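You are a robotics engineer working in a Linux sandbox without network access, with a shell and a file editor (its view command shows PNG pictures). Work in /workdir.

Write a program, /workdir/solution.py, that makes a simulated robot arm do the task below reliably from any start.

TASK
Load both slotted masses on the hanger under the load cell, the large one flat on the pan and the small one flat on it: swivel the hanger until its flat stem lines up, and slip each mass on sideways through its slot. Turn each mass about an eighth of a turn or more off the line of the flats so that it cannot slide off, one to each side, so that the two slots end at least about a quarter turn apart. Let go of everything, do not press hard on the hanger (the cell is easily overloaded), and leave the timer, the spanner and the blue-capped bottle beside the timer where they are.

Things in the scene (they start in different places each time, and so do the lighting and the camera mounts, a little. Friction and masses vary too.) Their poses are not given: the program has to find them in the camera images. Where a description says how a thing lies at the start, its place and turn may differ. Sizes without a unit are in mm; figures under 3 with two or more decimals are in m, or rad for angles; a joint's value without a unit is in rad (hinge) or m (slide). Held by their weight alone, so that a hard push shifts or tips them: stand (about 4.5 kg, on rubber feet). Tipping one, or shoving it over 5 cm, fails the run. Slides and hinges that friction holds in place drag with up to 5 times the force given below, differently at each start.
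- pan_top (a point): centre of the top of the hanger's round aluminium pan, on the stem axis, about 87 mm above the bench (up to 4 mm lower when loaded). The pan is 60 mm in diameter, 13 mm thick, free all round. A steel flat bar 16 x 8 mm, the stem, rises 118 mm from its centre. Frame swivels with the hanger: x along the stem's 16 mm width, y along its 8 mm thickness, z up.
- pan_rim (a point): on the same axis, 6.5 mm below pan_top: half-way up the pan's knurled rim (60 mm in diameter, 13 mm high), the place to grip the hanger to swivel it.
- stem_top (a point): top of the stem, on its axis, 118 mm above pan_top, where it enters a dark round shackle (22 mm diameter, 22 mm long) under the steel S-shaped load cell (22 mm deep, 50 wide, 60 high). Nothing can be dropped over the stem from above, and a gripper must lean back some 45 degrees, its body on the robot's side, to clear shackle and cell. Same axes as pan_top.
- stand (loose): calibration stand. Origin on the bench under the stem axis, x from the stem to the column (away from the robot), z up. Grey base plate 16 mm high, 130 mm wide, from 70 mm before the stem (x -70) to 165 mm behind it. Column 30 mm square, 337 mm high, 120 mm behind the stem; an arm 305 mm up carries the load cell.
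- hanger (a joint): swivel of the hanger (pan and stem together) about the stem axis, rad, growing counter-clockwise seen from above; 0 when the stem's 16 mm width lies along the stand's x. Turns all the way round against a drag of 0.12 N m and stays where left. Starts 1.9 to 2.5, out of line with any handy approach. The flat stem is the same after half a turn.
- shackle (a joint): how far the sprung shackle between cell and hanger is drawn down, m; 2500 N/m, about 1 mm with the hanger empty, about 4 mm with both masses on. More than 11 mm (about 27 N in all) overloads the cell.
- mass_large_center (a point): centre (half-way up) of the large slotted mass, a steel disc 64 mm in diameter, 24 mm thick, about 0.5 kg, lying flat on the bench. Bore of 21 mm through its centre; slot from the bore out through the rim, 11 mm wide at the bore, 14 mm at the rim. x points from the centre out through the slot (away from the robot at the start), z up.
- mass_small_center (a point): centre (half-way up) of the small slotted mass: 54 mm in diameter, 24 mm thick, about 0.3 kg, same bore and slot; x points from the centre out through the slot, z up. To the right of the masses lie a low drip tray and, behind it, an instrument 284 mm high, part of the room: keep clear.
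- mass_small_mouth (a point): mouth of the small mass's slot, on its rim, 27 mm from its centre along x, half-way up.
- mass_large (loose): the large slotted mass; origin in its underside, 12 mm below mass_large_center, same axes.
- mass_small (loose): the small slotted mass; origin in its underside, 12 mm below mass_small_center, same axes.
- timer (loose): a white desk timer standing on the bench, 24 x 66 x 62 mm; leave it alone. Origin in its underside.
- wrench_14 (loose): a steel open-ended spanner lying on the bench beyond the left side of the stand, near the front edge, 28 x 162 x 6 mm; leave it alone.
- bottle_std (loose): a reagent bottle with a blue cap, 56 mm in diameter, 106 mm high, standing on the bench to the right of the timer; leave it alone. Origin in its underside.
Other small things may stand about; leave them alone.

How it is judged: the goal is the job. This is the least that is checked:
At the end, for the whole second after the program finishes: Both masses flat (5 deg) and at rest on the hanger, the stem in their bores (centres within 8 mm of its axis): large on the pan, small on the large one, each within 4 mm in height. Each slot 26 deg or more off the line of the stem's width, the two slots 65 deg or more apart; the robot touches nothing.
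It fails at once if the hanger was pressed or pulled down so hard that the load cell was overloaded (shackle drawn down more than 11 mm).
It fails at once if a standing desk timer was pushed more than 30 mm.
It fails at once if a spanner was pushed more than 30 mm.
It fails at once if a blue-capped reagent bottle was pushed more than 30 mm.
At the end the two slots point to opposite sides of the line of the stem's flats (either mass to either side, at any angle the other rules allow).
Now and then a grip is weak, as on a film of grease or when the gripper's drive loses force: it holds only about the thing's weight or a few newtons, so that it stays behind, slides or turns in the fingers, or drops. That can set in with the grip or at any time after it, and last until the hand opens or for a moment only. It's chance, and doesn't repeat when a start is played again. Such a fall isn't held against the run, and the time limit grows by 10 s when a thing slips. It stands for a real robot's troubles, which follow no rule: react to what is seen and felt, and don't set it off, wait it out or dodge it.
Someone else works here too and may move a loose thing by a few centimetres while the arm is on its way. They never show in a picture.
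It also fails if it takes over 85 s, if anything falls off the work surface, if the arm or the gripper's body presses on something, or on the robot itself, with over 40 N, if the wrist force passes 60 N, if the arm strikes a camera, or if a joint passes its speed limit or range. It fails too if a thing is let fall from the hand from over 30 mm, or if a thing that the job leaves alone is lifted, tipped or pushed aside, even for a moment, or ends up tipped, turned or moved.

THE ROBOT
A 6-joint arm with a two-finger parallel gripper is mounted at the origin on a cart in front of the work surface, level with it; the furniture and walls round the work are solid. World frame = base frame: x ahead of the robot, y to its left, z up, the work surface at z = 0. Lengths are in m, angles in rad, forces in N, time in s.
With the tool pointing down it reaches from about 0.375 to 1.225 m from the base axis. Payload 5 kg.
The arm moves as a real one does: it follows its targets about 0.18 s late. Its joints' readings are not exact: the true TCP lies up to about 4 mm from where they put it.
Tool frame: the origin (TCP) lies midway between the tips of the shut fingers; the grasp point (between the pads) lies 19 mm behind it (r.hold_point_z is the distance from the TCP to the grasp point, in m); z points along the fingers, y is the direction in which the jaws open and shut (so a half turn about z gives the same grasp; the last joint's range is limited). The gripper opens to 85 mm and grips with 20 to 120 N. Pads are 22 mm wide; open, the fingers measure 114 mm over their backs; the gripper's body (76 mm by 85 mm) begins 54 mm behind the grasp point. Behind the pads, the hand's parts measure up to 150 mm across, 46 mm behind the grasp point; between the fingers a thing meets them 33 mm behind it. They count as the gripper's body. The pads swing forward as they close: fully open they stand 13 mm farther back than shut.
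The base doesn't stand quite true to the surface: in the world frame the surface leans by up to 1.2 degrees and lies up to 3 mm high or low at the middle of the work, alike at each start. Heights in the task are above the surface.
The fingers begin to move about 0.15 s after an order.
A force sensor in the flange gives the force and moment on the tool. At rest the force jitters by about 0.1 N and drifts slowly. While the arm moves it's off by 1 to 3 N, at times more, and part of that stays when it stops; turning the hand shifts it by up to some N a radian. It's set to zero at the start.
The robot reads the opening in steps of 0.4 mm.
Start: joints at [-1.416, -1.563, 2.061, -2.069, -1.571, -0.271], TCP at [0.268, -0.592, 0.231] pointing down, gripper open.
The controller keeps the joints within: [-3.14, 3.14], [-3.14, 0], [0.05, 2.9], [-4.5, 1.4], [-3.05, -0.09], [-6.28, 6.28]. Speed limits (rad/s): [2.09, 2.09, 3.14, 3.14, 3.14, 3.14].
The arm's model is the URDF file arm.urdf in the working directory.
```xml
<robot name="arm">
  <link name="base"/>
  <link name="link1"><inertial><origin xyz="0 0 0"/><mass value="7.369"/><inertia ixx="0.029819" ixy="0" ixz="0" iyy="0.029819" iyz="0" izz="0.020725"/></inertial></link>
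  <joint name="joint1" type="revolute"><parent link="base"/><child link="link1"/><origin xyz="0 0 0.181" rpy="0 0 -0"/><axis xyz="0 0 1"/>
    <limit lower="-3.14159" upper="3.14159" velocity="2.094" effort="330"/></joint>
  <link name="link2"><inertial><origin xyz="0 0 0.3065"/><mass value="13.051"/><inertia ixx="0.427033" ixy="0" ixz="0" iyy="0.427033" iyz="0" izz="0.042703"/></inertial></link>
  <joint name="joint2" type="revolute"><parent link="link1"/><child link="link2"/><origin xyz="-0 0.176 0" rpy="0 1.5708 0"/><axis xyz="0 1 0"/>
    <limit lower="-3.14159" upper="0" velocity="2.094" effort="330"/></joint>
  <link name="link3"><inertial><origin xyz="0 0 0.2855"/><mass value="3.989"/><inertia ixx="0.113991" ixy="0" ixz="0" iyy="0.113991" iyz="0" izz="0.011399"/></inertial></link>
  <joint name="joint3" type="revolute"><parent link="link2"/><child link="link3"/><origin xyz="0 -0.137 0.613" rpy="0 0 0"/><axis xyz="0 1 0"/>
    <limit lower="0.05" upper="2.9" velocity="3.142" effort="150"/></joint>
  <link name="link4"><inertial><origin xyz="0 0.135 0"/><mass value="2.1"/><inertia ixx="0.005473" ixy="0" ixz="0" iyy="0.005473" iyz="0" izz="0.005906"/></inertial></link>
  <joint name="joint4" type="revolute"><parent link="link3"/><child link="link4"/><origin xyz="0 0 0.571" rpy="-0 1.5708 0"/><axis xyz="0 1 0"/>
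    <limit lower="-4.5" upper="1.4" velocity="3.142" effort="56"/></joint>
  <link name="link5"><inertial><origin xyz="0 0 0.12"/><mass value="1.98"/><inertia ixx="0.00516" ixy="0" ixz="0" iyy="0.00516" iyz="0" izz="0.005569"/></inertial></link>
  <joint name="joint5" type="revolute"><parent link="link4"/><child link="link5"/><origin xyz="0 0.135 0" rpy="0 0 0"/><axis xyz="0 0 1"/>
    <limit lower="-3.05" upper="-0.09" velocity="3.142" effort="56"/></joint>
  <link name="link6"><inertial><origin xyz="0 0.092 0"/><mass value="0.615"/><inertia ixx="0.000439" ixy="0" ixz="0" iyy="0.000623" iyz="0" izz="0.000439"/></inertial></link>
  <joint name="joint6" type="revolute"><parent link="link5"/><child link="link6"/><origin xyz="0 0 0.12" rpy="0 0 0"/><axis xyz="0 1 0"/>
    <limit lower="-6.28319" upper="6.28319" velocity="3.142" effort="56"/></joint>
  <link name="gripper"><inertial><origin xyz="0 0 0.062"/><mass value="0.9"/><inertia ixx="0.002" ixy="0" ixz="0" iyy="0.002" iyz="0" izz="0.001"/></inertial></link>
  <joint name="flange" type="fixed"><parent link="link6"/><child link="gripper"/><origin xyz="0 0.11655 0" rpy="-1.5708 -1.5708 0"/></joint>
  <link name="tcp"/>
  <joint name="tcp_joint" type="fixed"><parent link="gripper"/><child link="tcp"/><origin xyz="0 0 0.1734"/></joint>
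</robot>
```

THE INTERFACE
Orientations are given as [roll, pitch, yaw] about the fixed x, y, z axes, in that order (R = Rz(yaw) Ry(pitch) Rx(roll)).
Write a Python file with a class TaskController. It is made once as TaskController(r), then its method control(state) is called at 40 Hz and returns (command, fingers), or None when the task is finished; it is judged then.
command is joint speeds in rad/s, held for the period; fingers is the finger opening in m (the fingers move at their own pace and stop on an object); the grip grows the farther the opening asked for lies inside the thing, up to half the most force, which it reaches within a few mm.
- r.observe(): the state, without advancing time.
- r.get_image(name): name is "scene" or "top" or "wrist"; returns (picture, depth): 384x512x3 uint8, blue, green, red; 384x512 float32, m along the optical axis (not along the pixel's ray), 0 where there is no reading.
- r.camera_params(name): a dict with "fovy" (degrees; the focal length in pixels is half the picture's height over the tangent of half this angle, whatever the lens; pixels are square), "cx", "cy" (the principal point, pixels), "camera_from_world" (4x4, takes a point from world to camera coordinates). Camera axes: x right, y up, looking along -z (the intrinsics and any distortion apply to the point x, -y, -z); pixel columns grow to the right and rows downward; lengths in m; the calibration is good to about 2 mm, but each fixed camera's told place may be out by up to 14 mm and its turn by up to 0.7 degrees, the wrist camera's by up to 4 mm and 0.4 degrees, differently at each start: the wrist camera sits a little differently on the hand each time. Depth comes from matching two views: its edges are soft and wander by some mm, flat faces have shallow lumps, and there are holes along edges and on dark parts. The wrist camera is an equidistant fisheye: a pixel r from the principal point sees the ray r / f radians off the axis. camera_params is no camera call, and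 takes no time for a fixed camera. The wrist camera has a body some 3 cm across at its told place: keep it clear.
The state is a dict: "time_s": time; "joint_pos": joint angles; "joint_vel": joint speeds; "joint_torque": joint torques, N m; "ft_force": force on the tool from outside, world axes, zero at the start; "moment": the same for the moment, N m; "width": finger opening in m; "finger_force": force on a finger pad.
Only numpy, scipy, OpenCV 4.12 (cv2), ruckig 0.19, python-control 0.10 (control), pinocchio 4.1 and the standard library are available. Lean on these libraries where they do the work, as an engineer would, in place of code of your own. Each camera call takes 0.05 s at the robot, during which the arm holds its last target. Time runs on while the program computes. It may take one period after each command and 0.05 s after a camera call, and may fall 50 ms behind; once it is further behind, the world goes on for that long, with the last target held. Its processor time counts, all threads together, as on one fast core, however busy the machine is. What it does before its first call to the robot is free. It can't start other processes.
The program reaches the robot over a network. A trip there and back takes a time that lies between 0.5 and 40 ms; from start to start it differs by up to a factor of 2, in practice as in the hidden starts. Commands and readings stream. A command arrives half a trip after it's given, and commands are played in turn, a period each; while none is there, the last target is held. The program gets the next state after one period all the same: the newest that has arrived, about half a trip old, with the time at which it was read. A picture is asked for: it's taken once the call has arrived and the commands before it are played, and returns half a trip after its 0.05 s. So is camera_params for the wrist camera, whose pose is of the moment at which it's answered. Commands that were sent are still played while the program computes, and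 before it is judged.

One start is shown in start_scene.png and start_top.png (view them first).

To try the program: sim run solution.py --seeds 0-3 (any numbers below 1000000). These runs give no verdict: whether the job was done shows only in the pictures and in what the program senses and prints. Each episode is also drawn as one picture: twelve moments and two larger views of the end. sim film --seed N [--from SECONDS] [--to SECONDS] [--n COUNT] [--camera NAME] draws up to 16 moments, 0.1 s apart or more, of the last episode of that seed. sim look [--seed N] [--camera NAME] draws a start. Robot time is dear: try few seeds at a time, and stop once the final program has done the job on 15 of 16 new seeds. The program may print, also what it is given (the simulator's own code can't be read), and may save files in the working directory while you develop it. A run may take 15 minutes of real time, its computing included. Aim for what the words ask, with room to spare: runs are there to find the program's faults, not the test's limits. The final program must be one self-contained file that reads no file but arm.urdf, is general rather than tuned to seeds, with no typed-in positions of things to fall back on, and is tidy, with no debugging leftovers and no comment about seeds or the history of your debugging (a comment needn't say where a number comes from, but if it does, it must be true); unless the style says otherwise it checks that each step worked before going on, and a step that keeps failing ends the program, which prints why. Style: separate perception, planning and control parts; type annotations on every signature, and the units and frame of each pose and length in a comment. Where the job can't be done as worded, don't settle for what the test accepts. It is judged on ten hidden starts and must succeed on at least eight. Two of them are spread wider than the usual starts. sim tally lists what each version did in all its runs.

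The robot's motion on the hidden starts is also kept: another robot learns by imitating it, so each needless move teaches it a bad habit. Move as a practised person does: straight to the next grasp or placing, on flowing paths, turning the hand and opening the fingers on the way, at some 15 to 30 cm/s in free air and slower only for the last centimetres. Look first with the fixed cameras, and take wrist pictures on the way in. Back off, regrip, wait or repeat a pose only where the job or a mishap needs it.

View /workdir/start_scene.png

View /workdir/start_top.png

```bash
cd /workdir; ls -la; sim --help; sim run --help; sim look --help; sim film --help; nproc; python -V
```

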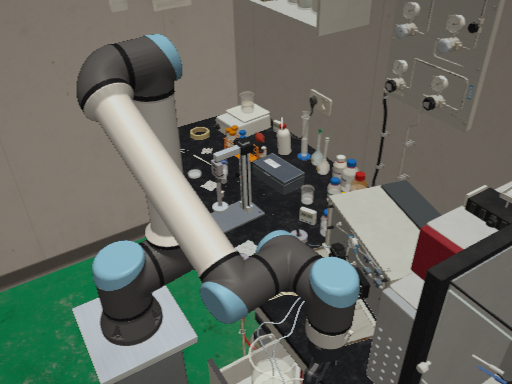

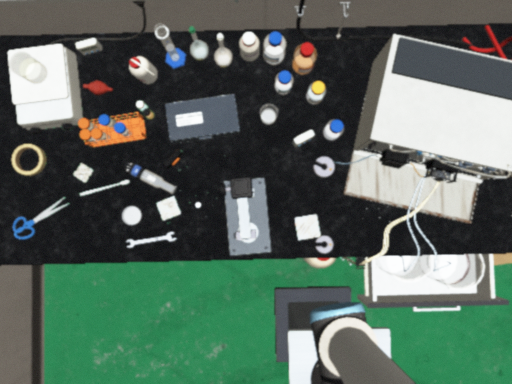

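```text
total 584
drwxr-xr-x  3 agent agent   4096 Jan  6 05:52 .
drwxr-xr-x 23 root  root    4096 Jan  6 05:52 ..
-rw-r--r--  1 agent agent   2861 Jan  1  1970 arm.urdf
drwxr-xr-x  2 agent agent   4096 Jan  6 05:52 pics
-rw-r--r--  1 agent agent 260872 Jan  1  1970 start_scene.png
-rw-r--r--  1 agent agent 317235 Jan  1  1970 start_top.png
usage: sim [-h] {run,look,film,tally} ...

positional arguments:
  {run,look,film,tally}

options:
  -h, --help            show this help message and exit
usage: sim run [-h] [--seeds SEEDS] [--film] program

positional arguments:
  program

options:
  -h, --help     show this help message and exit
  --seeds SEEDS
  --film
usage: sim look [-h] [--seed SEED] [--camera CAMERA]

options:
  -h, --help       show this help message and exit
  --seed SEED
  --camera CAMERA
usage: sim film [-h] [--seed SEED] [--from START] [--to STOP] [--n N]
                [--camera CAMERA]

options:
  -h, --help       show this help message and exit
  --seed SEED
  --from START
  --to STOP
  --n N
  --camera CAMERA
4
Python 3.13.15
```

```bash
cd /workdir; ls pics; mkdir -p dev data; cat > dev/grab.py <<'E'
import numpy as np, pickle, time, os
class TaskController:
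    def __init__(s, r):
        s.r=r
        print([a for a in dir(r) if not a.startswith('_')], r.hold_point_z)
        d={'state':r.observe()}
        for n in ['top','scene','wrist']:
            d[n]=(r.get_image(n), r.camera_params(n))
            print(n, d[n][1], r.observe()['time_s'])
        d['top2']=r.get_image('top')
        print(d['state'])
        k=len(os.listdir('/workdir/data'))
        pickle.dump(d,open(f'/workdir/data/start_{time.time():.3f}.pkl','wb'))
    def control(s, st): return None
E
sim run dev/grab.py --seeds 0-0; ls data pics; for s in 1 2 3; do sim look --seed $s --camera top; done
```

```text
seed 0: ran (1.51 s)
  peaks (forces smoothed over 0.04 s; joint_speed as a share of its limit): {'wrist_N': 0.03, 'joint_speed': 0.0}
  printed:
    ['PlanningError', 'camera_params', 'get_image', 'hold_point_z', 'observe'] 0.0187
    top {'fovy': 45.77968676768343, 'cx': 257.8332071237418, 'cy': 189.69733265470555, 'camera_from_world': array([[-0.00296136, -0.99996962,  0.00720991,  0.24217749],
           [ 0.99829063, -0.00253539,  0.05838995, -0.62727353],
           [-0.0583699 ,  0.0073705 ,  0.99826782, -1.42468367],
           [ 0.        ,  0.        ,  0.        ,  1.        ]])} 0.05
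    scene {'fovy': 43.616349205303464, 'cx': 254.9515462811306, 'cy': 190.47105418860164, 'camera_from_world': array([[ 0.84327234, -0.53610966, -0.03844728, -0.37960472],
           [ 0.33729561,  0.47214034,  0.81444163, -0.42202406],
           [-0.41847752, -0.6997642 ,  0.57897033, -1.50961046],
           [ 0.        ,  0.        ,  0.        ,  1.        ]])} 0.1
    wrist {'fovy': 65.70646984690485, 'cx': 258.6922565447361, 'cy': 188.17693680675725, 'camera_from_world': array([[-9.10474505e-01, -4.13564627e-01, -6.89654620e-04,
            -6.58129200e-03],
           [ 3.98901135e-01, -8.77749839e-01, -2.65392360e-01,
            -5.92092107e-01],
           [ 1.09151548e-01, -2.41908081e-01,  9.64140249e-01,
            -5.50963048e-01],
           [ 0.00000000e+00,  0.00000000e+00,  0.00000000e+00,
             1.00000000e+00]])} 0.1583
    {'time_s': 0.0, 'joint_pos': array([-1.41600331, -1.56330173,  2.06120689, -2.06879883, -1.57080092,
           -0.27100918]), 'joint_vel': array([ 9.28774726e-04, -1.09296850e-03, -4.59003183e-03, -4.40377086e-04,
           -4.37967249e-03, -4.48163777e-06]), 'joint_torque': array([ 6.47444750e-01, -4.25234567e+01, -4.13120603e+01, -4.09829462e+00,
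            9.92453764e-03,  2.17899295e-03]), 'ft_force': array([0., 0., 0.]), 'moment': array([-3.37365866e-05, -4.74684552e-04,  2.87141622e-04]), 'finger_force': 0.0, 'width': 0.08541}
1 run
data:
start_1799214775.309.pkl

pics:
picture: /workdir/pics/look_1.png
picture: /workdir/pics/look_2.png
picture: /workdir/pics/look_3.png
```

```bash
cd /workdir; sim run dev/grab.py --seeds 1-7 | grep -c ran; ls data pics; cat > dev/v.py <<'E'
import pickle,glob,cv2,numpy as np
fs=sorted(glob.glob('data/start_*.pkl'))
ims=[]
for f in fs:
    d=pickle.load(open(f,'rb'))
    ims.append(cv2.resize(d['top'][0][0][90:290,170:420],None,fx=2,fy=2,interpolation=cv2.INTER_CUBIC))
cv2.imwrite('pics/tops.png',np.vstack([np.hstack(ims[:4]),np.hstack(ims[4:8])]))
d=pickle.load(open(fs[0],'rb'))
def big(n):
    im,dep=d[n][0]
    v=dep[dep>0]
    c=cv2.applyColorMap(np.clip((dep-np.percentile(v,2))/(np.percentile(v,70)-np.percentile(v,2))*255,0,255).astype(np.uint8),cv2.COLORMAP_JET);c[dep==0]=0
    return np.hstack([im,c])
cv2.imwrite('pics/all.png',cv2.resize(np.vstack([big(n) for n in ['top','scene','wrist']]),None,fx=1.5,fy=1.5))
E
python dev/v.py
```

View /workdir/pics/tops.png

View /workdir/pics/all.png

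```text
7
data:
start_1799214775.309.pkl
start_1799214812.884.pkl
start_1799214813.528.pkl
start_1799214813.570.pkl
start_1799214815.264.pkl
start_1799214823.314.pkl
start_1799214824.114.pkl
start_1799214824.240.pkl

pics:
look_1.png
look_2.png
look_3.png
```

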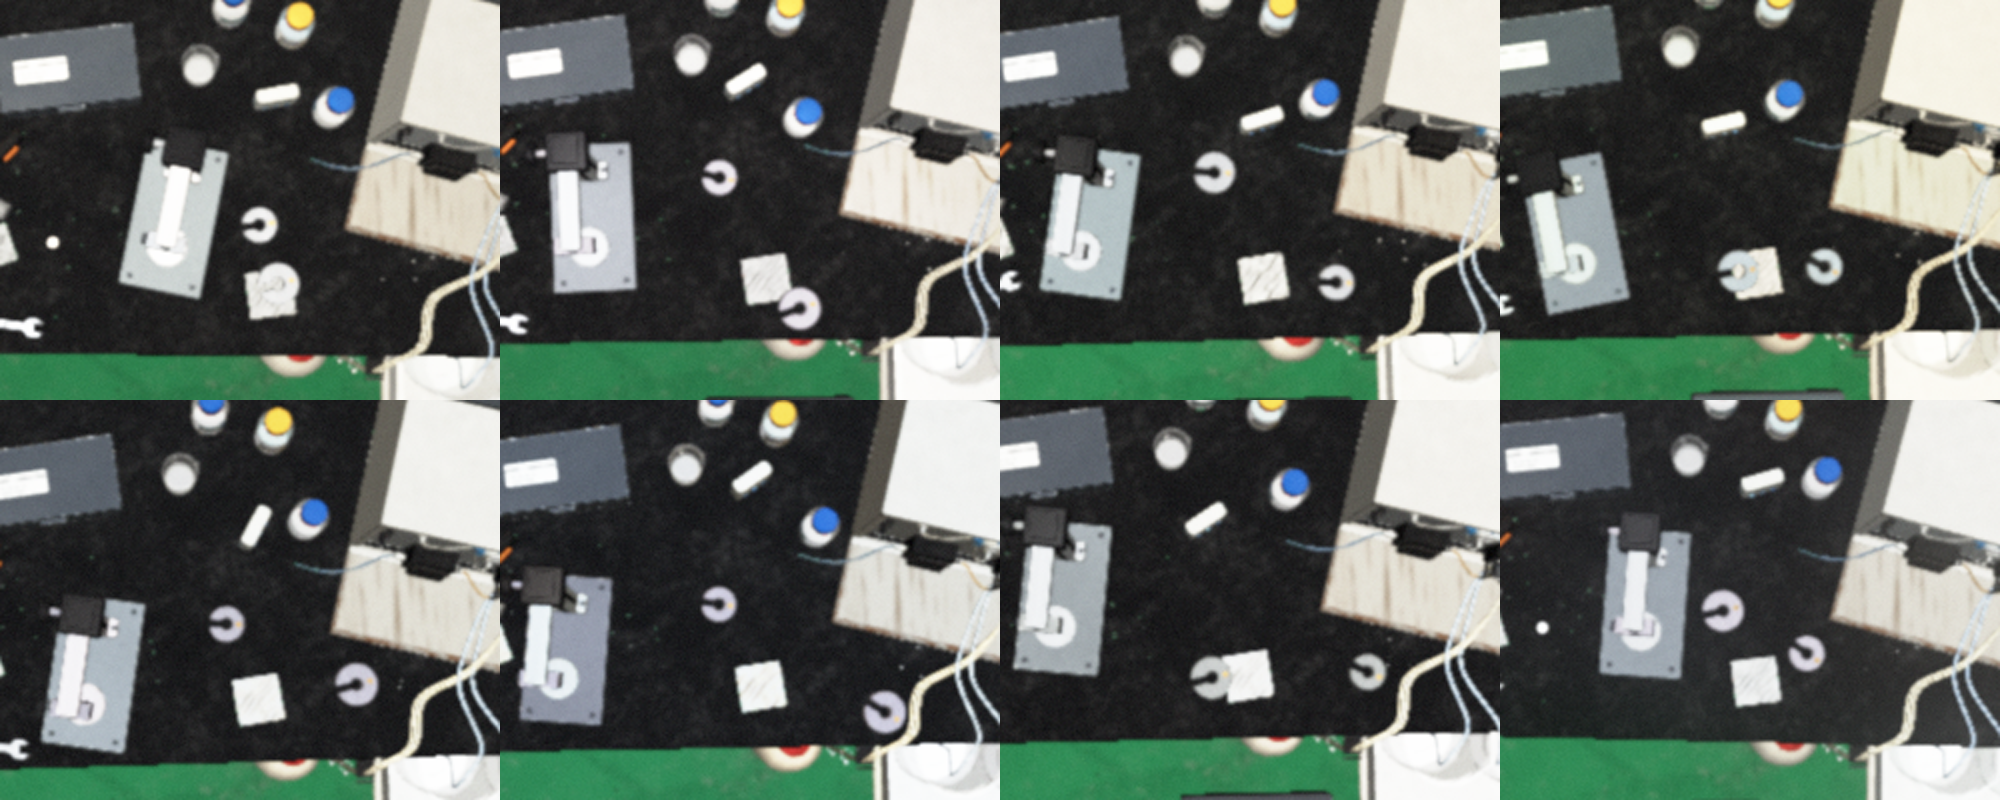

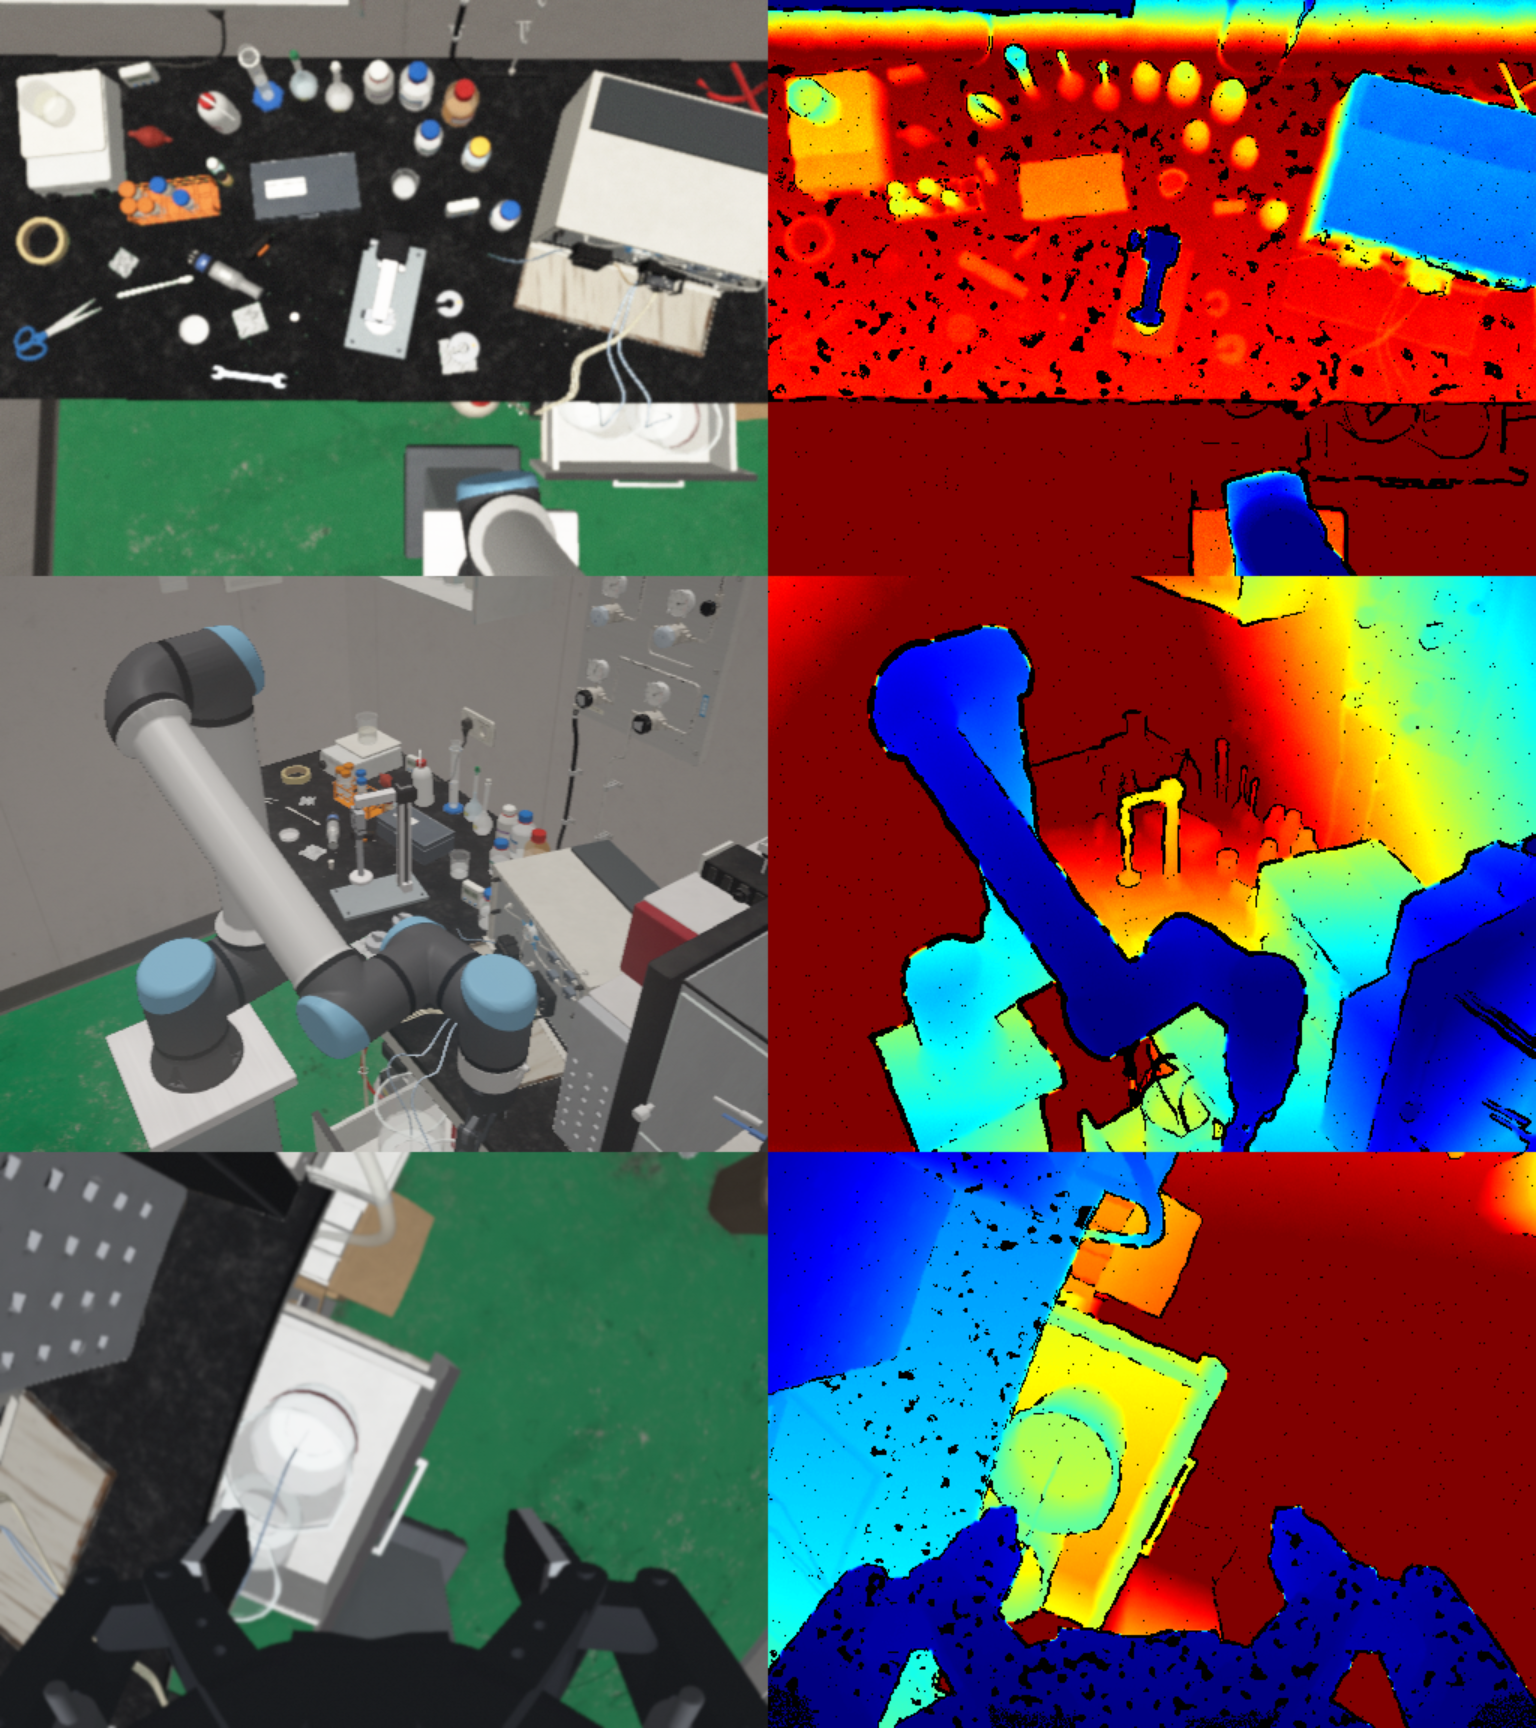

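```bash
cd /workdir; cat > dev/v2.py <<'E'
import pickle,glob,cv2,numpy as np,pinocchio as pin
np.set_printoptions(precision=4,suppress=True)
m=pin.buildModelFromUrdf('arm.urdf');da=m.createData()
def fk(q):
    pin.framesForwardKinematics(m,da,q);return da.oMf[m.getFrameId('tcp')].homogeneous.copy()
fs=sorted(glob.glob('data/start_*.pkl'))
ims=[];fi=[]
for f in fs:
    d=pickle.load(open(f,'rb'))
    T=fk(d['state']['joint_pos']);p=d['wrist'][1]
    X=np.linalg.inv(T)@np.linalg.inv(p['camera_from_world'])
    print(X[:3].ravel(),p['fovy'],p['cx'],p['cy'],d['state']['width'])
    (im,dep),p=d['top'];fo=192/np.tan(np.radians(p['fovy']/2))
    v,u=np.mgrid[:384,:512];P=np.stack([(u-p['cx'])/fo*dep,-(v-p['cy'])/fo*dep,-dep],-1)
    W=np.linalg.inv(p['camera_from_world']);P=P@W[:3,:3].T+W[:3,3]
    ok=(dep>0)&(abs(P[...,2])<.04)&(P[...,0]>.42)
    A=np.c_[P[ok][:,:2],np.ones(ok.sum())];z=P[ok][:,2];w=np.ones(len(z),bool)
    for t in[.02,.01,.006,.005]:
        c=np.linalg.lstsq(A[w],z[w],rcond=None)[0];w=abs(A@c-z)<t
    print('   plane',c,np.std((A@c-z)[w]),W[:3,3])
    h=P[...,2]-P[...,0]*c[0]-P[...,1]*c[1]-c[2]
    cm=cv2.applyColorMap(np.clip((h+.01)/.05*255,0,255).astype(np.uint8),cv2.COLORMAP_JET);cm[dep==0]=0
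    ims.append(cv2.resize(cm[90:290,170:420],None,fx=2,fy=2,interpolation=0))
    g=d['wrist'][0][0][220:330,90:410]
    fi.append(cv2.resize((255*(g/255.)**.6).astype(np.uint8),None,fx=3,fy=3,interpolation=cv2.INTER_CUBIC))
print(T)
cv2.imwrite('pics/tops.png',np.vstack([np.hstack(ims[:4]),np.hstack(ims[4:8])]))
cv2.imwrite('pics/f.png',np.hstack([np.vstack(fi[:4]),np.vstack(fi[4:8])]))
E
python dev/v2.py
```

View /workdir/pics/tops.png

View /workdir/pics/f.png

```text
[ 0.0006  0.9641  0.2655  0.0671  1.     -0.0007  0.0005  0.0064  0.0007
  0.2655 -0.9641 -0.1427] 65.70646984690485 258.6922565447361 188.17693680675725 0.08541
   plane [-0.0149 -0.0066  0.0205] 0.0025847303370525663 [0.5438 0.2511 1.4571]
[ 0.0006  0.9641  0.2655  0.0671  1.     -0.0007  0.0005  0.0064  0.0007
  0.2655 -0.9641 -0.1427] 65.70646984690485 258.6922565447361 188.17693680675725 0.08541
   plane [-0.0158 -0.0159  0.0189] 0.0025856466692979114 [0.5415 0.2323 1.4774]
[ 0.0006  0.9641  0.2655  0.0671  1.     -0.0007  0.0005  0.0064  0.0007
  0.2655 -0.9641 -0.1427] 65.70646984690485 258.6922565447361 188.17693680675725 0.08541
   plane [-0.0083 -0.0035  0.0157] 0.002609531566991666 [0.5272 0.2322 1.4844]
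[ 0.0006  0.9641  0.2655  0.0671  1.     -0.0007  0.0005  0.0064  0.0007
  0.2655 -0.9641 -0.1427] 65.70646984690485 258.6922565447361 188.17693680675725 0.08541
   plane [-0.015   0.0013  0.0046] 0.0025849326650280334 [0.5335 0.2433 1.4464]
[ 0.0006  0.9641  0.2655  0.0671  1.     -0.0007  0.0005  0.0064  0.0007
  0.2655 -0.9641 -0.1427] 65.70646984690485 258.6922565447361 188.17693680675725 0.08541
   plane [-0.0153 -0.0049  0.001 ] 0.002581420530494698 [0.537  0.2413 1.4394]
[ 0.0006  0.9641  0.2655  0.0671  1.     -0.0007  0.0005  0.0064  0.0007
  0.2655 -0.9641 -0.1427] 65.70646984690485 258.6922565447361 188.17693680675725 0.08541
   plane [-0.0125 -0.0075  0.0034] 0.0026028582597480664 [0.5132 0.2397 1.4734]
[ 0.0006  0.9641  0.2655  0.0671  1.     -0.0007  0.0005  0.0064  0.0007
  0.2655 -0.9641 -0.1427] 65.70646984690485 258.6922565447361 188.17693680675725 0.08541
   plane [-0.0043 -0.008   0.0021] 0.002592880055863632 [0.5322 0.2493 1.4441]
[ 0.0006  0.9641  0.2655  0.0671  1.     -0.0007  0.0006  0.0064  0.0007
  0.2655 -0.9641 -0.1427] 65.70646984690485 258.6922565447361 188.17693680675725 0.08541
   plane [-0.0093 -0.014   0.0108] 0.0025993135489875397 [0.5176 0.2238 1.4764]
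[[ 0.413  -0.9107  0.      0.2685]
 [-0.9107 -0.413  -0.0001 -0.592 ]
 [ 0.0001  0.     -1.      0.2313]
 [ 0.      0.      0.      1.    ]]
```

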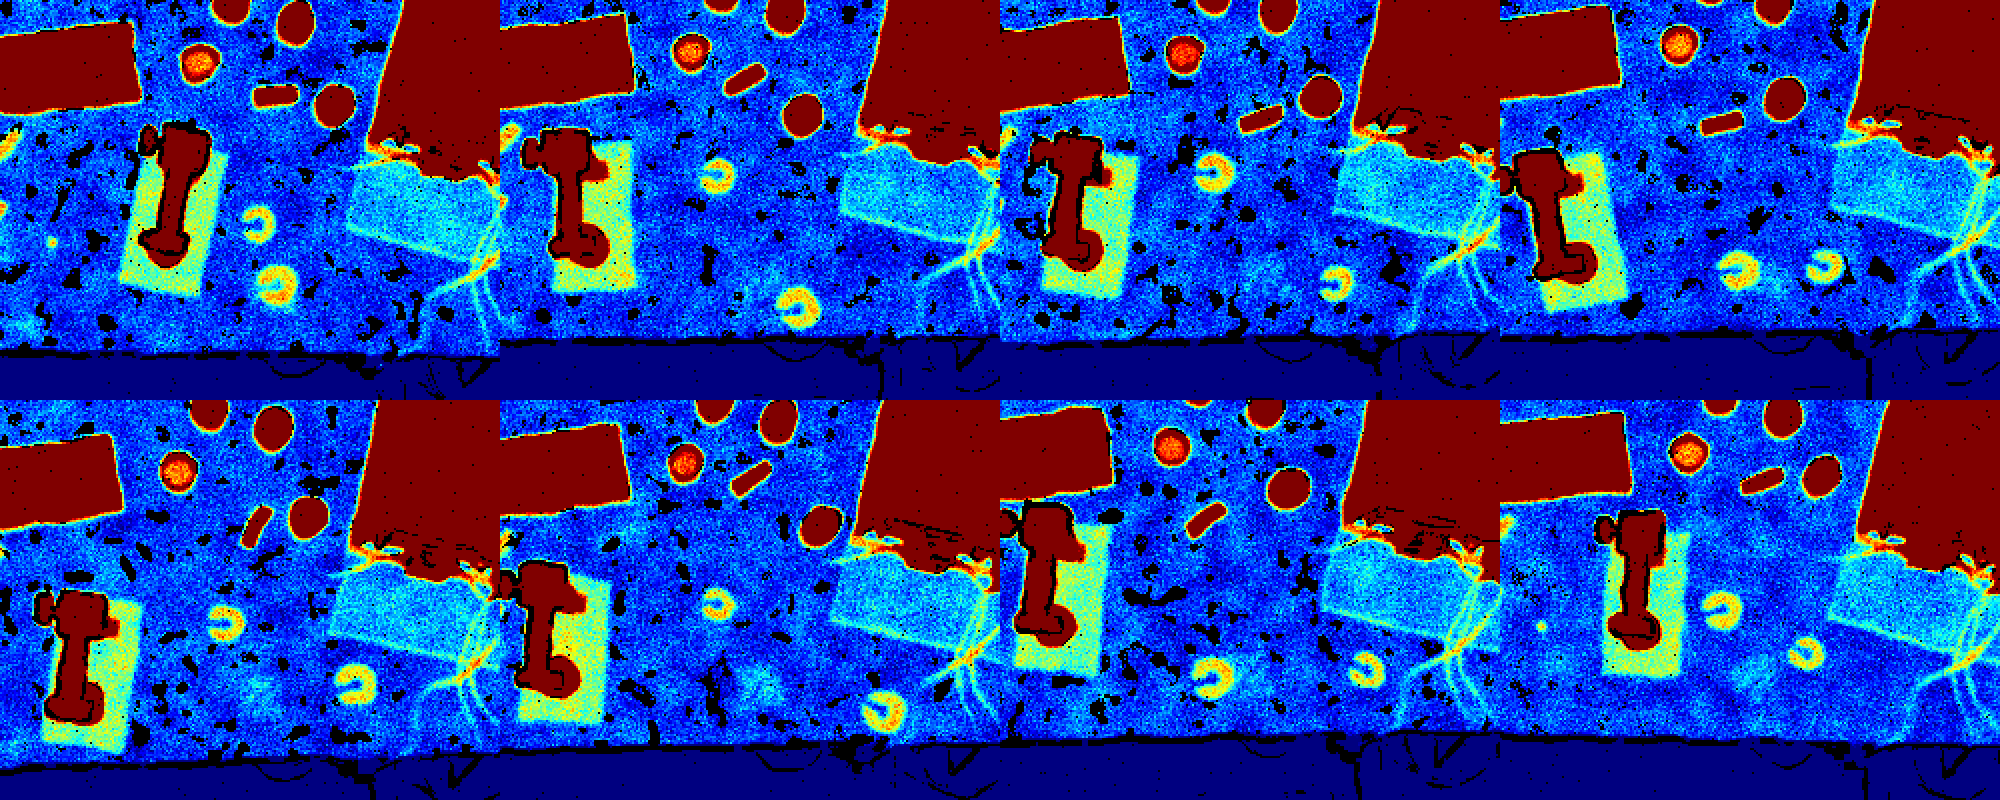

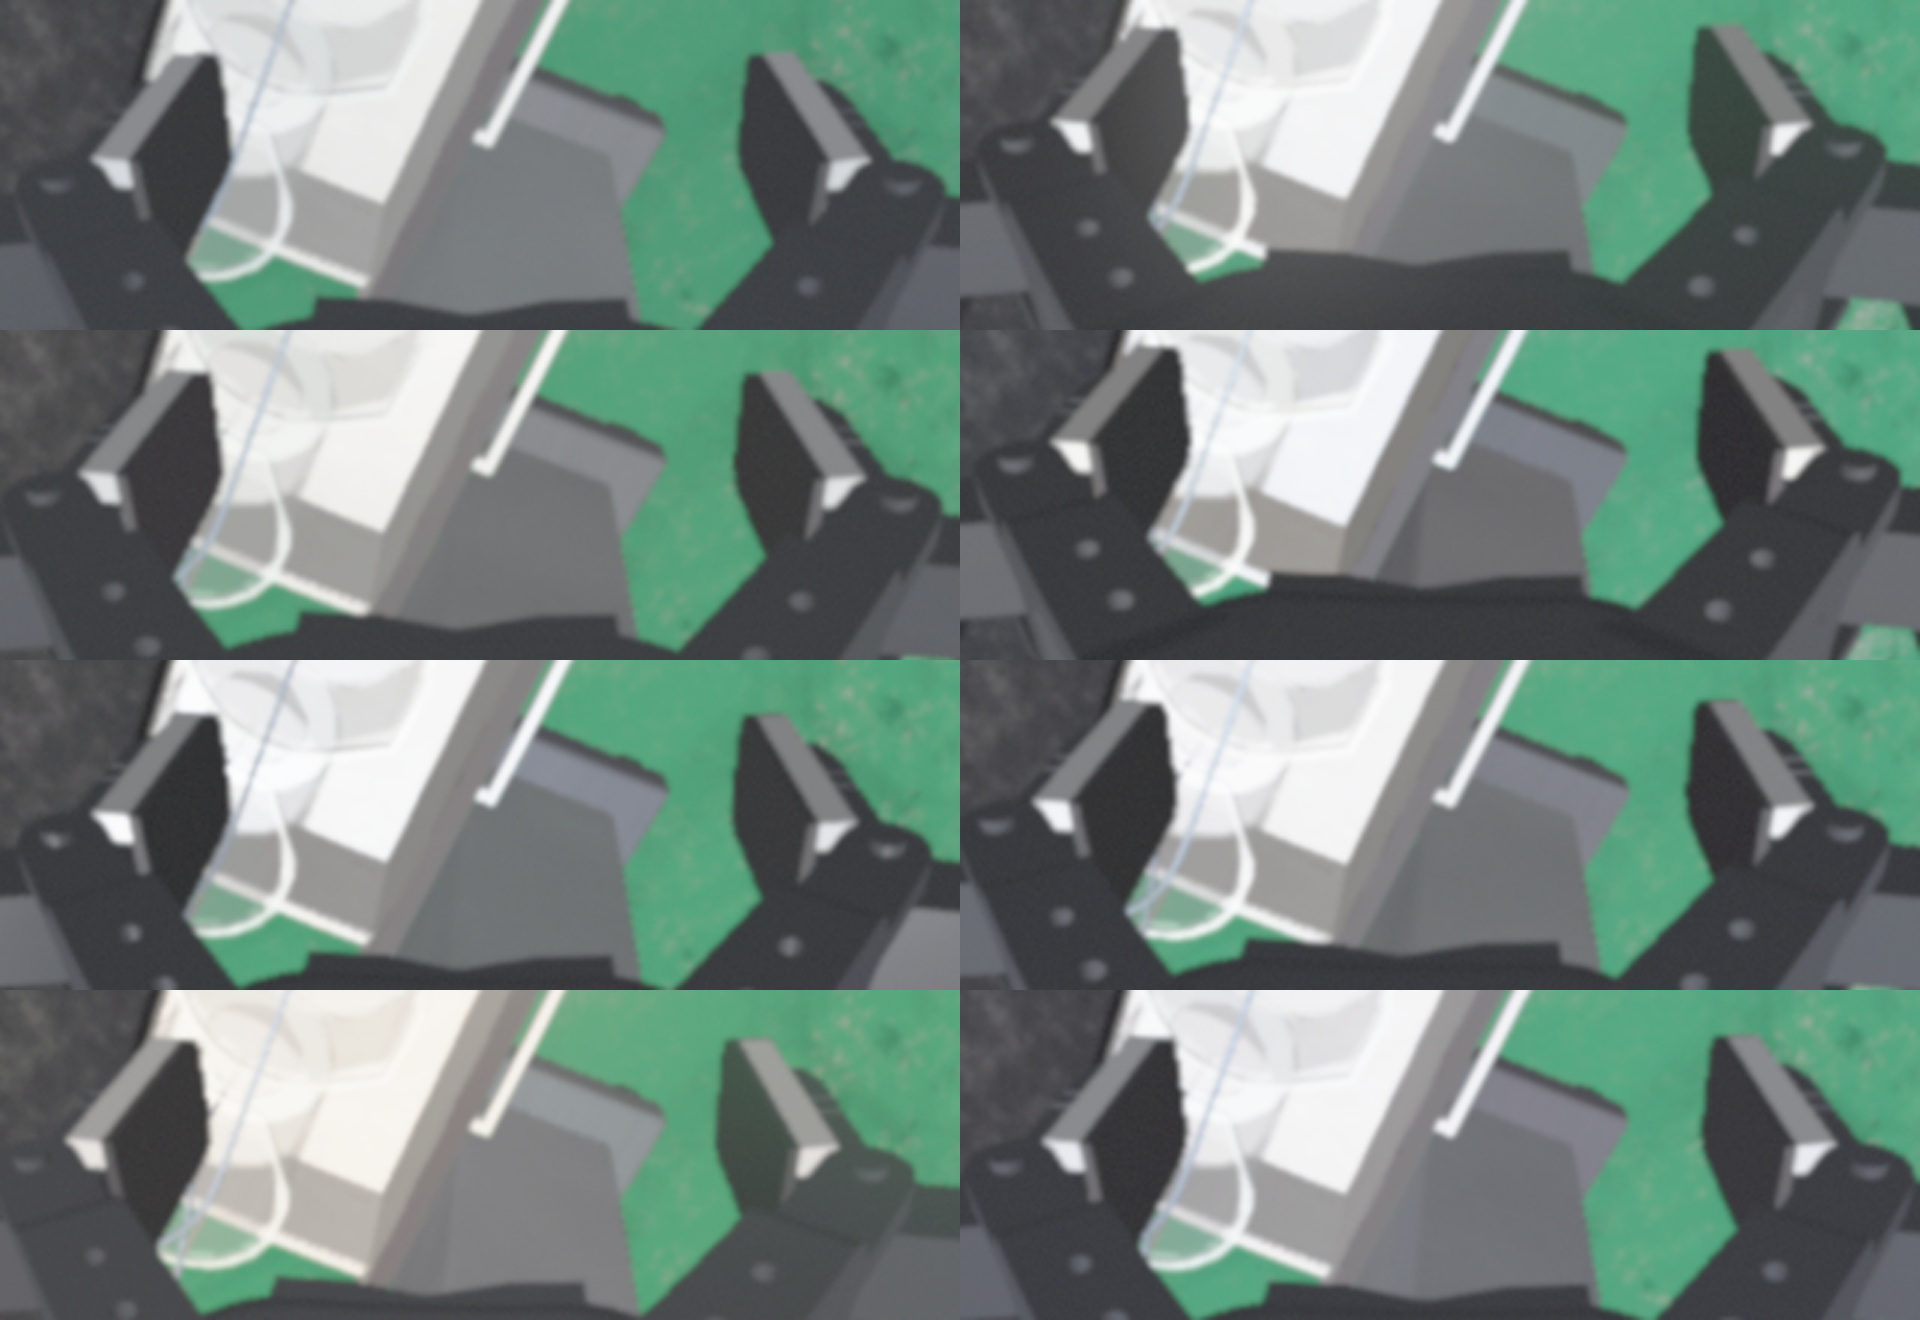

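```bash
cd /workdir; cat > dev/reach.py <<'E'
import pickle,glob,cv2,numpy as np,pinocchio as pin
np.set_printoptions(precision=3,suppress=True)
m=pin.buildModelFromUrdf('arm.urdf');da=m.createData();fid=m.getFrameId('tcp')
def fk(q):
    pin.framesForwardKinematics(m,da,q);return da.oMf[fid].homogeneous.copy()
def pose(p,h,l):
    u=np.array([np.cos(h),np.sin(h),0]);w=np.array([0,0,1.])
    z=np.sin(l)*u-np.cos(l)*w;x=np.cos(l)*u+np.sin(l)*w
    T=np.eye(4);T[:3,:3]=np.c_[x,np.cross(z,x),z];T[:3,3]=p;return T
def ik(T,q):
    for i in range(200):
        C=fk(q);e=np.r_[T[:3,3]-C[:3,3],pin.log3(T[:3,:3]@C[:3,:3].T)]
        if np.abs(e).max()<1e-5:return q
        J=pin.computeFrameJacobian(m,da,q,fid,pin.LOCAL_WORLD_ALIGNED)
        d=np.linalg.solve(J.T@J+1e-4*np.eye(6),J.T@e);q=q+d*min(1,.1/np.abs(d).max())
caps={'base':(0,[0,0,0],[0,0,.08],.095),'sh':(1,[0,0,-.13],[0,0,.03],.078),'u0':(2,[0,-.13,0],[0,.03,0],.078),'u1':(2,[0,0,0],[0,0,.6],.06),
'f1':(3,[0,0,0],[0,0,.57],.043),'w1':(4,[0,-.02,0],[0,.12,0],.05),'w2a':(5,[0,0,-.03],[0,0,.13],.046),'w2b':(5,[0,-.01,.12],[0,.066,.12],.046),'g':(6,[0,.08,0],[0,.2,0],.046)}
def clear(q):
    fk(q);P={}
    for k,(j,a,b,r) in caps.items():
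        M=da.oMi[j];P[k]=(np.linspace(a,b,25)@M.rotation.T+M.translation,r)
    o=[]
    for a in['base','sh','u0','u1']:
        for b in['f1','w1','w2a','w2b','g']:
            if a=='u1' and b=='f1':continue
            o.append((np.linalg.norm(P[a][0][:,None]-P[b][0],axis=2).min()-P[a][1]-P[b][1],a,b))
    return min(o),min(P[k][0][:,2].min()-P[k][1] for k in['f1','w1','w2a'])
if __name__=='__main__':
  for f in sorted(glob.glob('data/start_*.pkl')):
    d=pickle.load(open(f,'rb'))
    (im,dep),p=d['top'];fo=192/np.tan(np.radians(p['fovy']/2))
    v,u=np.mgrid[:384,:512];P=np.stack([(u-p['cx'])/fo*dep,-(v-p['cy'])/fo*dep,-dep],-1)
    W=np.linalg.inv(p['camera_from_world']);P=P@W[:3,:3].T+W[:3,3]
    k=(dep>0)&(P[...,2]>.29)&(P[...,2]<.36)&(P[...,0]>.38)&(P[...,0]<.9)&(P[...,1]>-.05)
    Q=P[k];print(Q[Q[:,0]<Q[:,0].min()+.025].mean(0))
  for z in[.01,.08]:
   for r in[.42,.46,.5,.54]:
    print('z',z,'r',r)
    for sg in(1,-1):
      q=np.array([-.3,-1.56,2.06,-2.07,-1.57,-.27]);q=ik(pose([.6,0,.2],sg*1.57,.9),ik(pose([.6,0,.2],0,0),q))
      for b in[90,60,40,20,0]:
        T=pose([r,0,z],np.radians(sg*b),np.radians(52));q2=ik(T,q)
        if q2 is None:print('  ',sg*b,'none');continue
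        q=q2;c,lo=clear(q);w=T[:3,3]-.29*T[:3,2]
        print('  ',sg*b,q,'rw %.3f'%np.hypot(*w[:2]),'%.3f'%c[0],c[1:],'%.3f'%lo)
E
python dev/reach.py
```

```text
[0.561 0.255 0.315]
[0.538 0.356 0.313]
[0.543 0.376 0.316]
[0.497 0.388 0.309]
[0.481 0.366 0.305]
[0.503 0.409 0.307]
[0.565 0.385 0.31 ]
[0.553 0.271 0.311]
z 0.01 r 0.42
   90 [-0.871 -1.395  2.508 -1.909 -1.038 -2.663] rw 0.478 0.207 ('u1', 'w2a') 0.136
   60 [-1.072 -1.523  2.753 -2.212 -0.834 -2.353] rw 0.364 0.085 ('u1', 'w2a') 0.137
   40 [-1.195 -1.562  2.939 -2.563 -0.727 -2.068] rw 0.286 -0.018 ('u1', 'w2a') 0.139
   20 none
   0 [-1.14  -3.546  3.203 -1.718 -0.773 -0.929] rw 0.191 -0.096 ('sh', 'w1') -0.103
   -90 [ 0.126 -1.25   2.585 -2.746 -2.468  1.773] rw 0.478 0.166 ('u1', 'w2a') 0.141
   -60 [ 0.076 -0.967  2.773 -3.882 -2.361  0.909] rw 0.364 0.076 ('u0', 'w2a') 0.070
   -40 [-0.115 -0.675  2.871 -4.585 -2.02   0.386] rw 0.286 0.002 ('base', 'w1') 0.033
   -20 [-0.551 -0.109  2.979 -5.339 -1.412 -0.125] rw 0.220 -0.102 ('u1', 'w2b') 0.025
   0 [-1.14   1.373  3.08  -6.515 -0.773 -0.929] rw 0.191 -0.099 ('base', 'f1') -0.463
z 0.01 r 0.46
   90 [-0.807 -1.347  2.447 -1.925 -0.994 -2.609] rw 0.514 0.234 ('u1', 'w2a') 0.136
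   60 [-0.972 -1.447  2.701 -2.318 -0.781 -2.234] rw 0.398 0.110 ('u1', 'w2a') 0.138
   40 [-1.05  -1.392  2.887 -2.844 -0.683 -1.853] rw 0.321 0.005 ('u0', 'w2a') 0.140
   20 [-1.051 -0.679  3.037 -4.144 -0.682 -1.297] rw 0.257 -0.074 ('u0', 'w2a') 0.111
   0 [-0.85  -0.179  3.002 -5.094 -0.937 -0.612] rw 0.231 -0.091 ('u1', 'w2b') 0.046
   -90 [ 0.115 -1.218  2.518 -2.725 -2.47   1.757] rw 0.514 0.198 ('u1', 'w2a') 0.141
   -60 [ 0.068 -0.994  2.706 -3.796 -2.357  0.898] rw 0.398 0.113 ('u0', 'w2a') 0.069
   -40 [-0.098 -0.794  2.804 -4.394 -2.032  0.399] rw 0.321 0.044 ('base', 'w1') 0.034
   -20 [-0.434 -0.517  2.907 -4.867 -1.504 -0.052] rw 0.257 -0.027 ('u1', 'w2b') 0.024
   0 [-0.85  -0.179  3.002 -5.094 -0.937 -0.612] rw 0.231 -0.091 ('u1', 'w2b') 0.046
z 0.01 r 0.5
   90 [-0.751 -1.301  2.384 -1.936 -0.957 -2.558] rw 0.550 0.260 ('u1', 'w2a') 0.136
   60 [-0.887 -1.38   2.646 -2.41  -0.743 -2.124] rw 0.434 0.137 ('u1', 'w2a') 0.138
   40 [-0.934 -1.282  2.823 -3.033 -0.666 -1.67 ] rw 0.357 0.039 ('u0', 'w2a') 0.142
   20 [-0.896 -0.858  2.927 -4.028 -0.728 -1.069] rw 0.296 -0.012 ('u0', 'w2a') 0.086
   0 [-0.696 -0.604  2.907 -4.651 -1.041 -0.475] rw 0.271 -0.018 ('base', 'w1') 0.037
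   -90 [ 0.107 -1.186  2.45  -2.7   -2.471  1.743] rw 0.550 0.229 ('u1', 'w2a') 0.141
   -60 [ 0.061 -1.006  2.639 -3.722 -2.353  0.89 ] rw 0.434 0.151 ('u0', 'w2a') 0.068
   -40 [-0.085 -0.863  2.736 -4.252 -2.041  0.409] rw 0.357 0.085 ('base', 'w1') 0.034
   -20 [-0.362 -0.708  2.833 -4.603 -1.561 -0.008] rw 0.296 0.022 ('base', 'w1') 0.024
   0 [-0.696 -0.604  2.907 -4.651 -1.041 -0.475] rw 0.271 -0.018 ('base', 'w1') 0.037
z 0.01 r 0.54
   90 [-0.702 -1.256  2.319 -1.943 -0.925 -2.512] rw 0.586 0.285 ('u1', 'w2a') 0.136
   60 [-0.815 -1.319  2.586 -2.486 -0.715 -2.024] rw 0.469 0.165 ('u1', 'w2a') 0.139
   40 [-0.841 -1.209  2.752 -3.154 -0.664 -1.519] rw 0.393 0.079 ('u0', 'w2a') 0.134
   20 [-0.783 -0.923  2.832 -3.978 -0.777 -0.919] rw 0.335 0.043 ('u0', 'w2a') 0.071
   0 [-0.593 -0.769  2.821 -4.438 -1.115 -0.393] rw 0.311 0.033 ('base', 'w1') 0.033
   -90 [ 0.099 -1.153  2.381 -2.673 -2.472  1.731] rw 0.586 0.259 ('u1', 'w2a') 0.141
   -60 [ 0.055 -1.008  2.57  -3.656 -2.351  0.883] rw 0.469 0.189 ('u1', 'w2a') 0.067
   -40 [-0.076 -0.903  2.668 -4.14  -2.048  0.416] rw 0.393 0.126 ('base', 'w1') 0.034
   -20 [-0.311 -0.809  2.759 -4.428 -1.601  0.023] rw 0.335 0.068 ('base', 'w1') 0.024
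   0 [-0.593 -0.769  2.821 -4.438 -1.115 -0.393] rw 0.311 0.033 ('base', 'w1') 0.033
z 0.08 r 0.42
   90 [-0.871 -1.555  2.466 -1.708 -1.038 -2.663] rw 0.478 0.211 ('u0', 'g') 0.206
   60 [-1.072 -1.773  2.699 -1.908 -0.834 -2.353] rw 0.364 0.118 ('u1', 'w2a') 0.207
   40 [-1.195 -1.999  2.865 -2.052 -0.727 -2.068] rw 0.286 0.021 ('sh', 'w1') 0.209
   20 [-1.278 -2.411  3.012 -2.1   -0.665 -1.662] rw 0.220 -0.067 ('sh', 'w1') 0.212
   0 none
   -90 [ 0.126 -1.45   2.562 -2.524 -2.468  1.773] rw 0.478 0.177 ('u1', 'w2a') 0.211
   -60 [ 0.076 -1.288  2.782 -3.57  -2.361  0.909] rw 0.364 0.065 ('u0', 'w2a') 0.140
   -40 [-0.115 -1.092  2.907 -4.204 -2.02   0.386] rw 0.286 0.004 ('u0', 'w2a') 0.103
   -20 [-0.551 -0.513  3.066 -5.021 -1.412 -0.125] rw 0.220 -0.103 ('u1', 'w2a') 0.095
   0 none
z 0.08 r 0.46
   90 [-0.807 -1.495  2.409 -1.739 -0.994 -2.609] rw 0.514 0.252 ('u1', 'w2a') 0.206
   60 [-0.972 -1.677  2.656 -2.043 -0.781 -2.234] rw 0.398 0.136 ('u1', 'w2a') 0.208
   40 [-1.05  -1.79   2.837 -2.396 -0.683 -1.853] rw 0.321 0.038 ('u1', 'w2a') 0.210
   20 [-1.051 -1.637  3.009 -3.157 -0.682 -1.297] rw 0.257 -0.061 ('u0', 'w2a') 0.181
   0 [-0.85  -0.777  3.067 -4.562 -0.937 -0.612] rw 0.231 -0.081 ('u0', 'w2a') 0.116
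   -90 [ 0.115 -1.398  2.498 -2.524 -2.47   1.757] rw 0.514 0.207 ('u1', 'w2a') 0.211
   -60 [ 0.068 -1.268  2.714 -3.53  -2.357  0.898] rw 0.398 0.104 ('u0', 'w2a') 0.139
   -40 [-0.098 -1.141  2.832 -4.075 -2.032  0.399] rw 0.321 0.045 ('u0', 'w2a') 0.104
   -20 [-0.434 -0.967  2.957 -4.466 -1.504 -0.052] rw 0.257 -0.019 ('u0', 'w2a') 0.094
   0 [-0.85  -0.777  3.067 -4.562 -0.937 -0.612] rw 0.231 -0.081 ('u0', 'w2a') 0.116
z 0.08 r 0.5
   90 [-0.751 -1.438  2.349 -1.764 -0.957 -2.558] rw 0.550 0.276 ('u1', 'w2a') 0.206
   60 [-0.887 -1.591  2.608 -2.161 -0.743 -2.124] rw 0.434 0.158 ('u1', 'w2a') 0.208
   40 [-0.934 -1.624  2.791 -2.66  -0.666 -1.671] rw 0.357 0.060 ('u1', 'w2a') 0.212
   20 [-0.896 -1.388  2.929 -3.501 -0.728 -1.069] rw 0.296 -0.021 ('u0', 'w2a') 0.156
   0 [-0.696 -1.073  2.946 -4.221 -1.041 -0.475] rw 0.271 -0.019 ('u0', 'w2a') 0.107
   -90 [ 0.107 -1.349  2.432 -2.518 -2.471  1.743] rw 0.550 0.236 ('u1', 'w2a') 0.211
   -60 [ 0.061 -1.245  2.646 -3.49  -2.353  0.89 ] rw 0.434 0.143 ('u0', 'w2a') 0.138
   -40 [-0.085 -1.158  2.759 -3.981 -2.041  0.409] rw 0.357 0.086 ('u0', 'w2a') 0.104
   -20 [-0.362 -1.079  2.869 -4.269 -1.561 -0.008] rw 0.296 0.028 ('u0', 'w2a') 0.094
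   0 [-0.696 -1.073  2.946 -4.221 -1.041 -0.475] rw 0.271 -0.019 ('u0', 'w2a') 0.107
z 0.08 r 0.54
   90 [-0.702 -1.384  2.287 -1.783 -0.925 -2.512] rw 0.586 0.298 ('u1', 'w2a') 0.206
   60 [-0.815 -1.513  2.555 -2.261 -0.715 -2.024] rw 0.469 0.181 ('u1', 'w2a') 0.209
   40 [-0.841 -1.499  2.732 -2.845 -0.664 -1.519] rw 0.393 0.091 ('u0', 'w2a') 0.204
   20 [-0.783 -1.301  2.842 -3.61  -0.777 -0.919] rw 0.335 0.030 ('u0', 'w2a') 0.141
   0 [-0.593 -1.132  2.851 -4.105 -1.115 -0.393] rw 0.311 0.035 ('u0', 'w2a') 0.103
   -90 [ 0.099 -1.303  2.364 -2.506 -2.472  1.731] rw 0.586 0.265 ('u1', 'w2a') 0.211
   -60 [ 0.055 -1.219  2.576 -3.452 -2.351  0.883] rw 0.469 0.181 ('u1', 'w2a') 0.137
   -40 [-0.076 -1.158  2.687 -3.905 -2.048  0.416] rw 0.393 0.127 ('u0', 'w2a') 0.104
   -20 [-0.311 -1.118  2.788 -4.148 -1.601  0.023] rw 0.335 0.074 ('u0', 'w2a') 0.094
   0 [-0.593 -1.132  2.851 -4.105 -1.115 -0.393] rw 0.311 0.035 ('u0', 'w2a') 0.103
```

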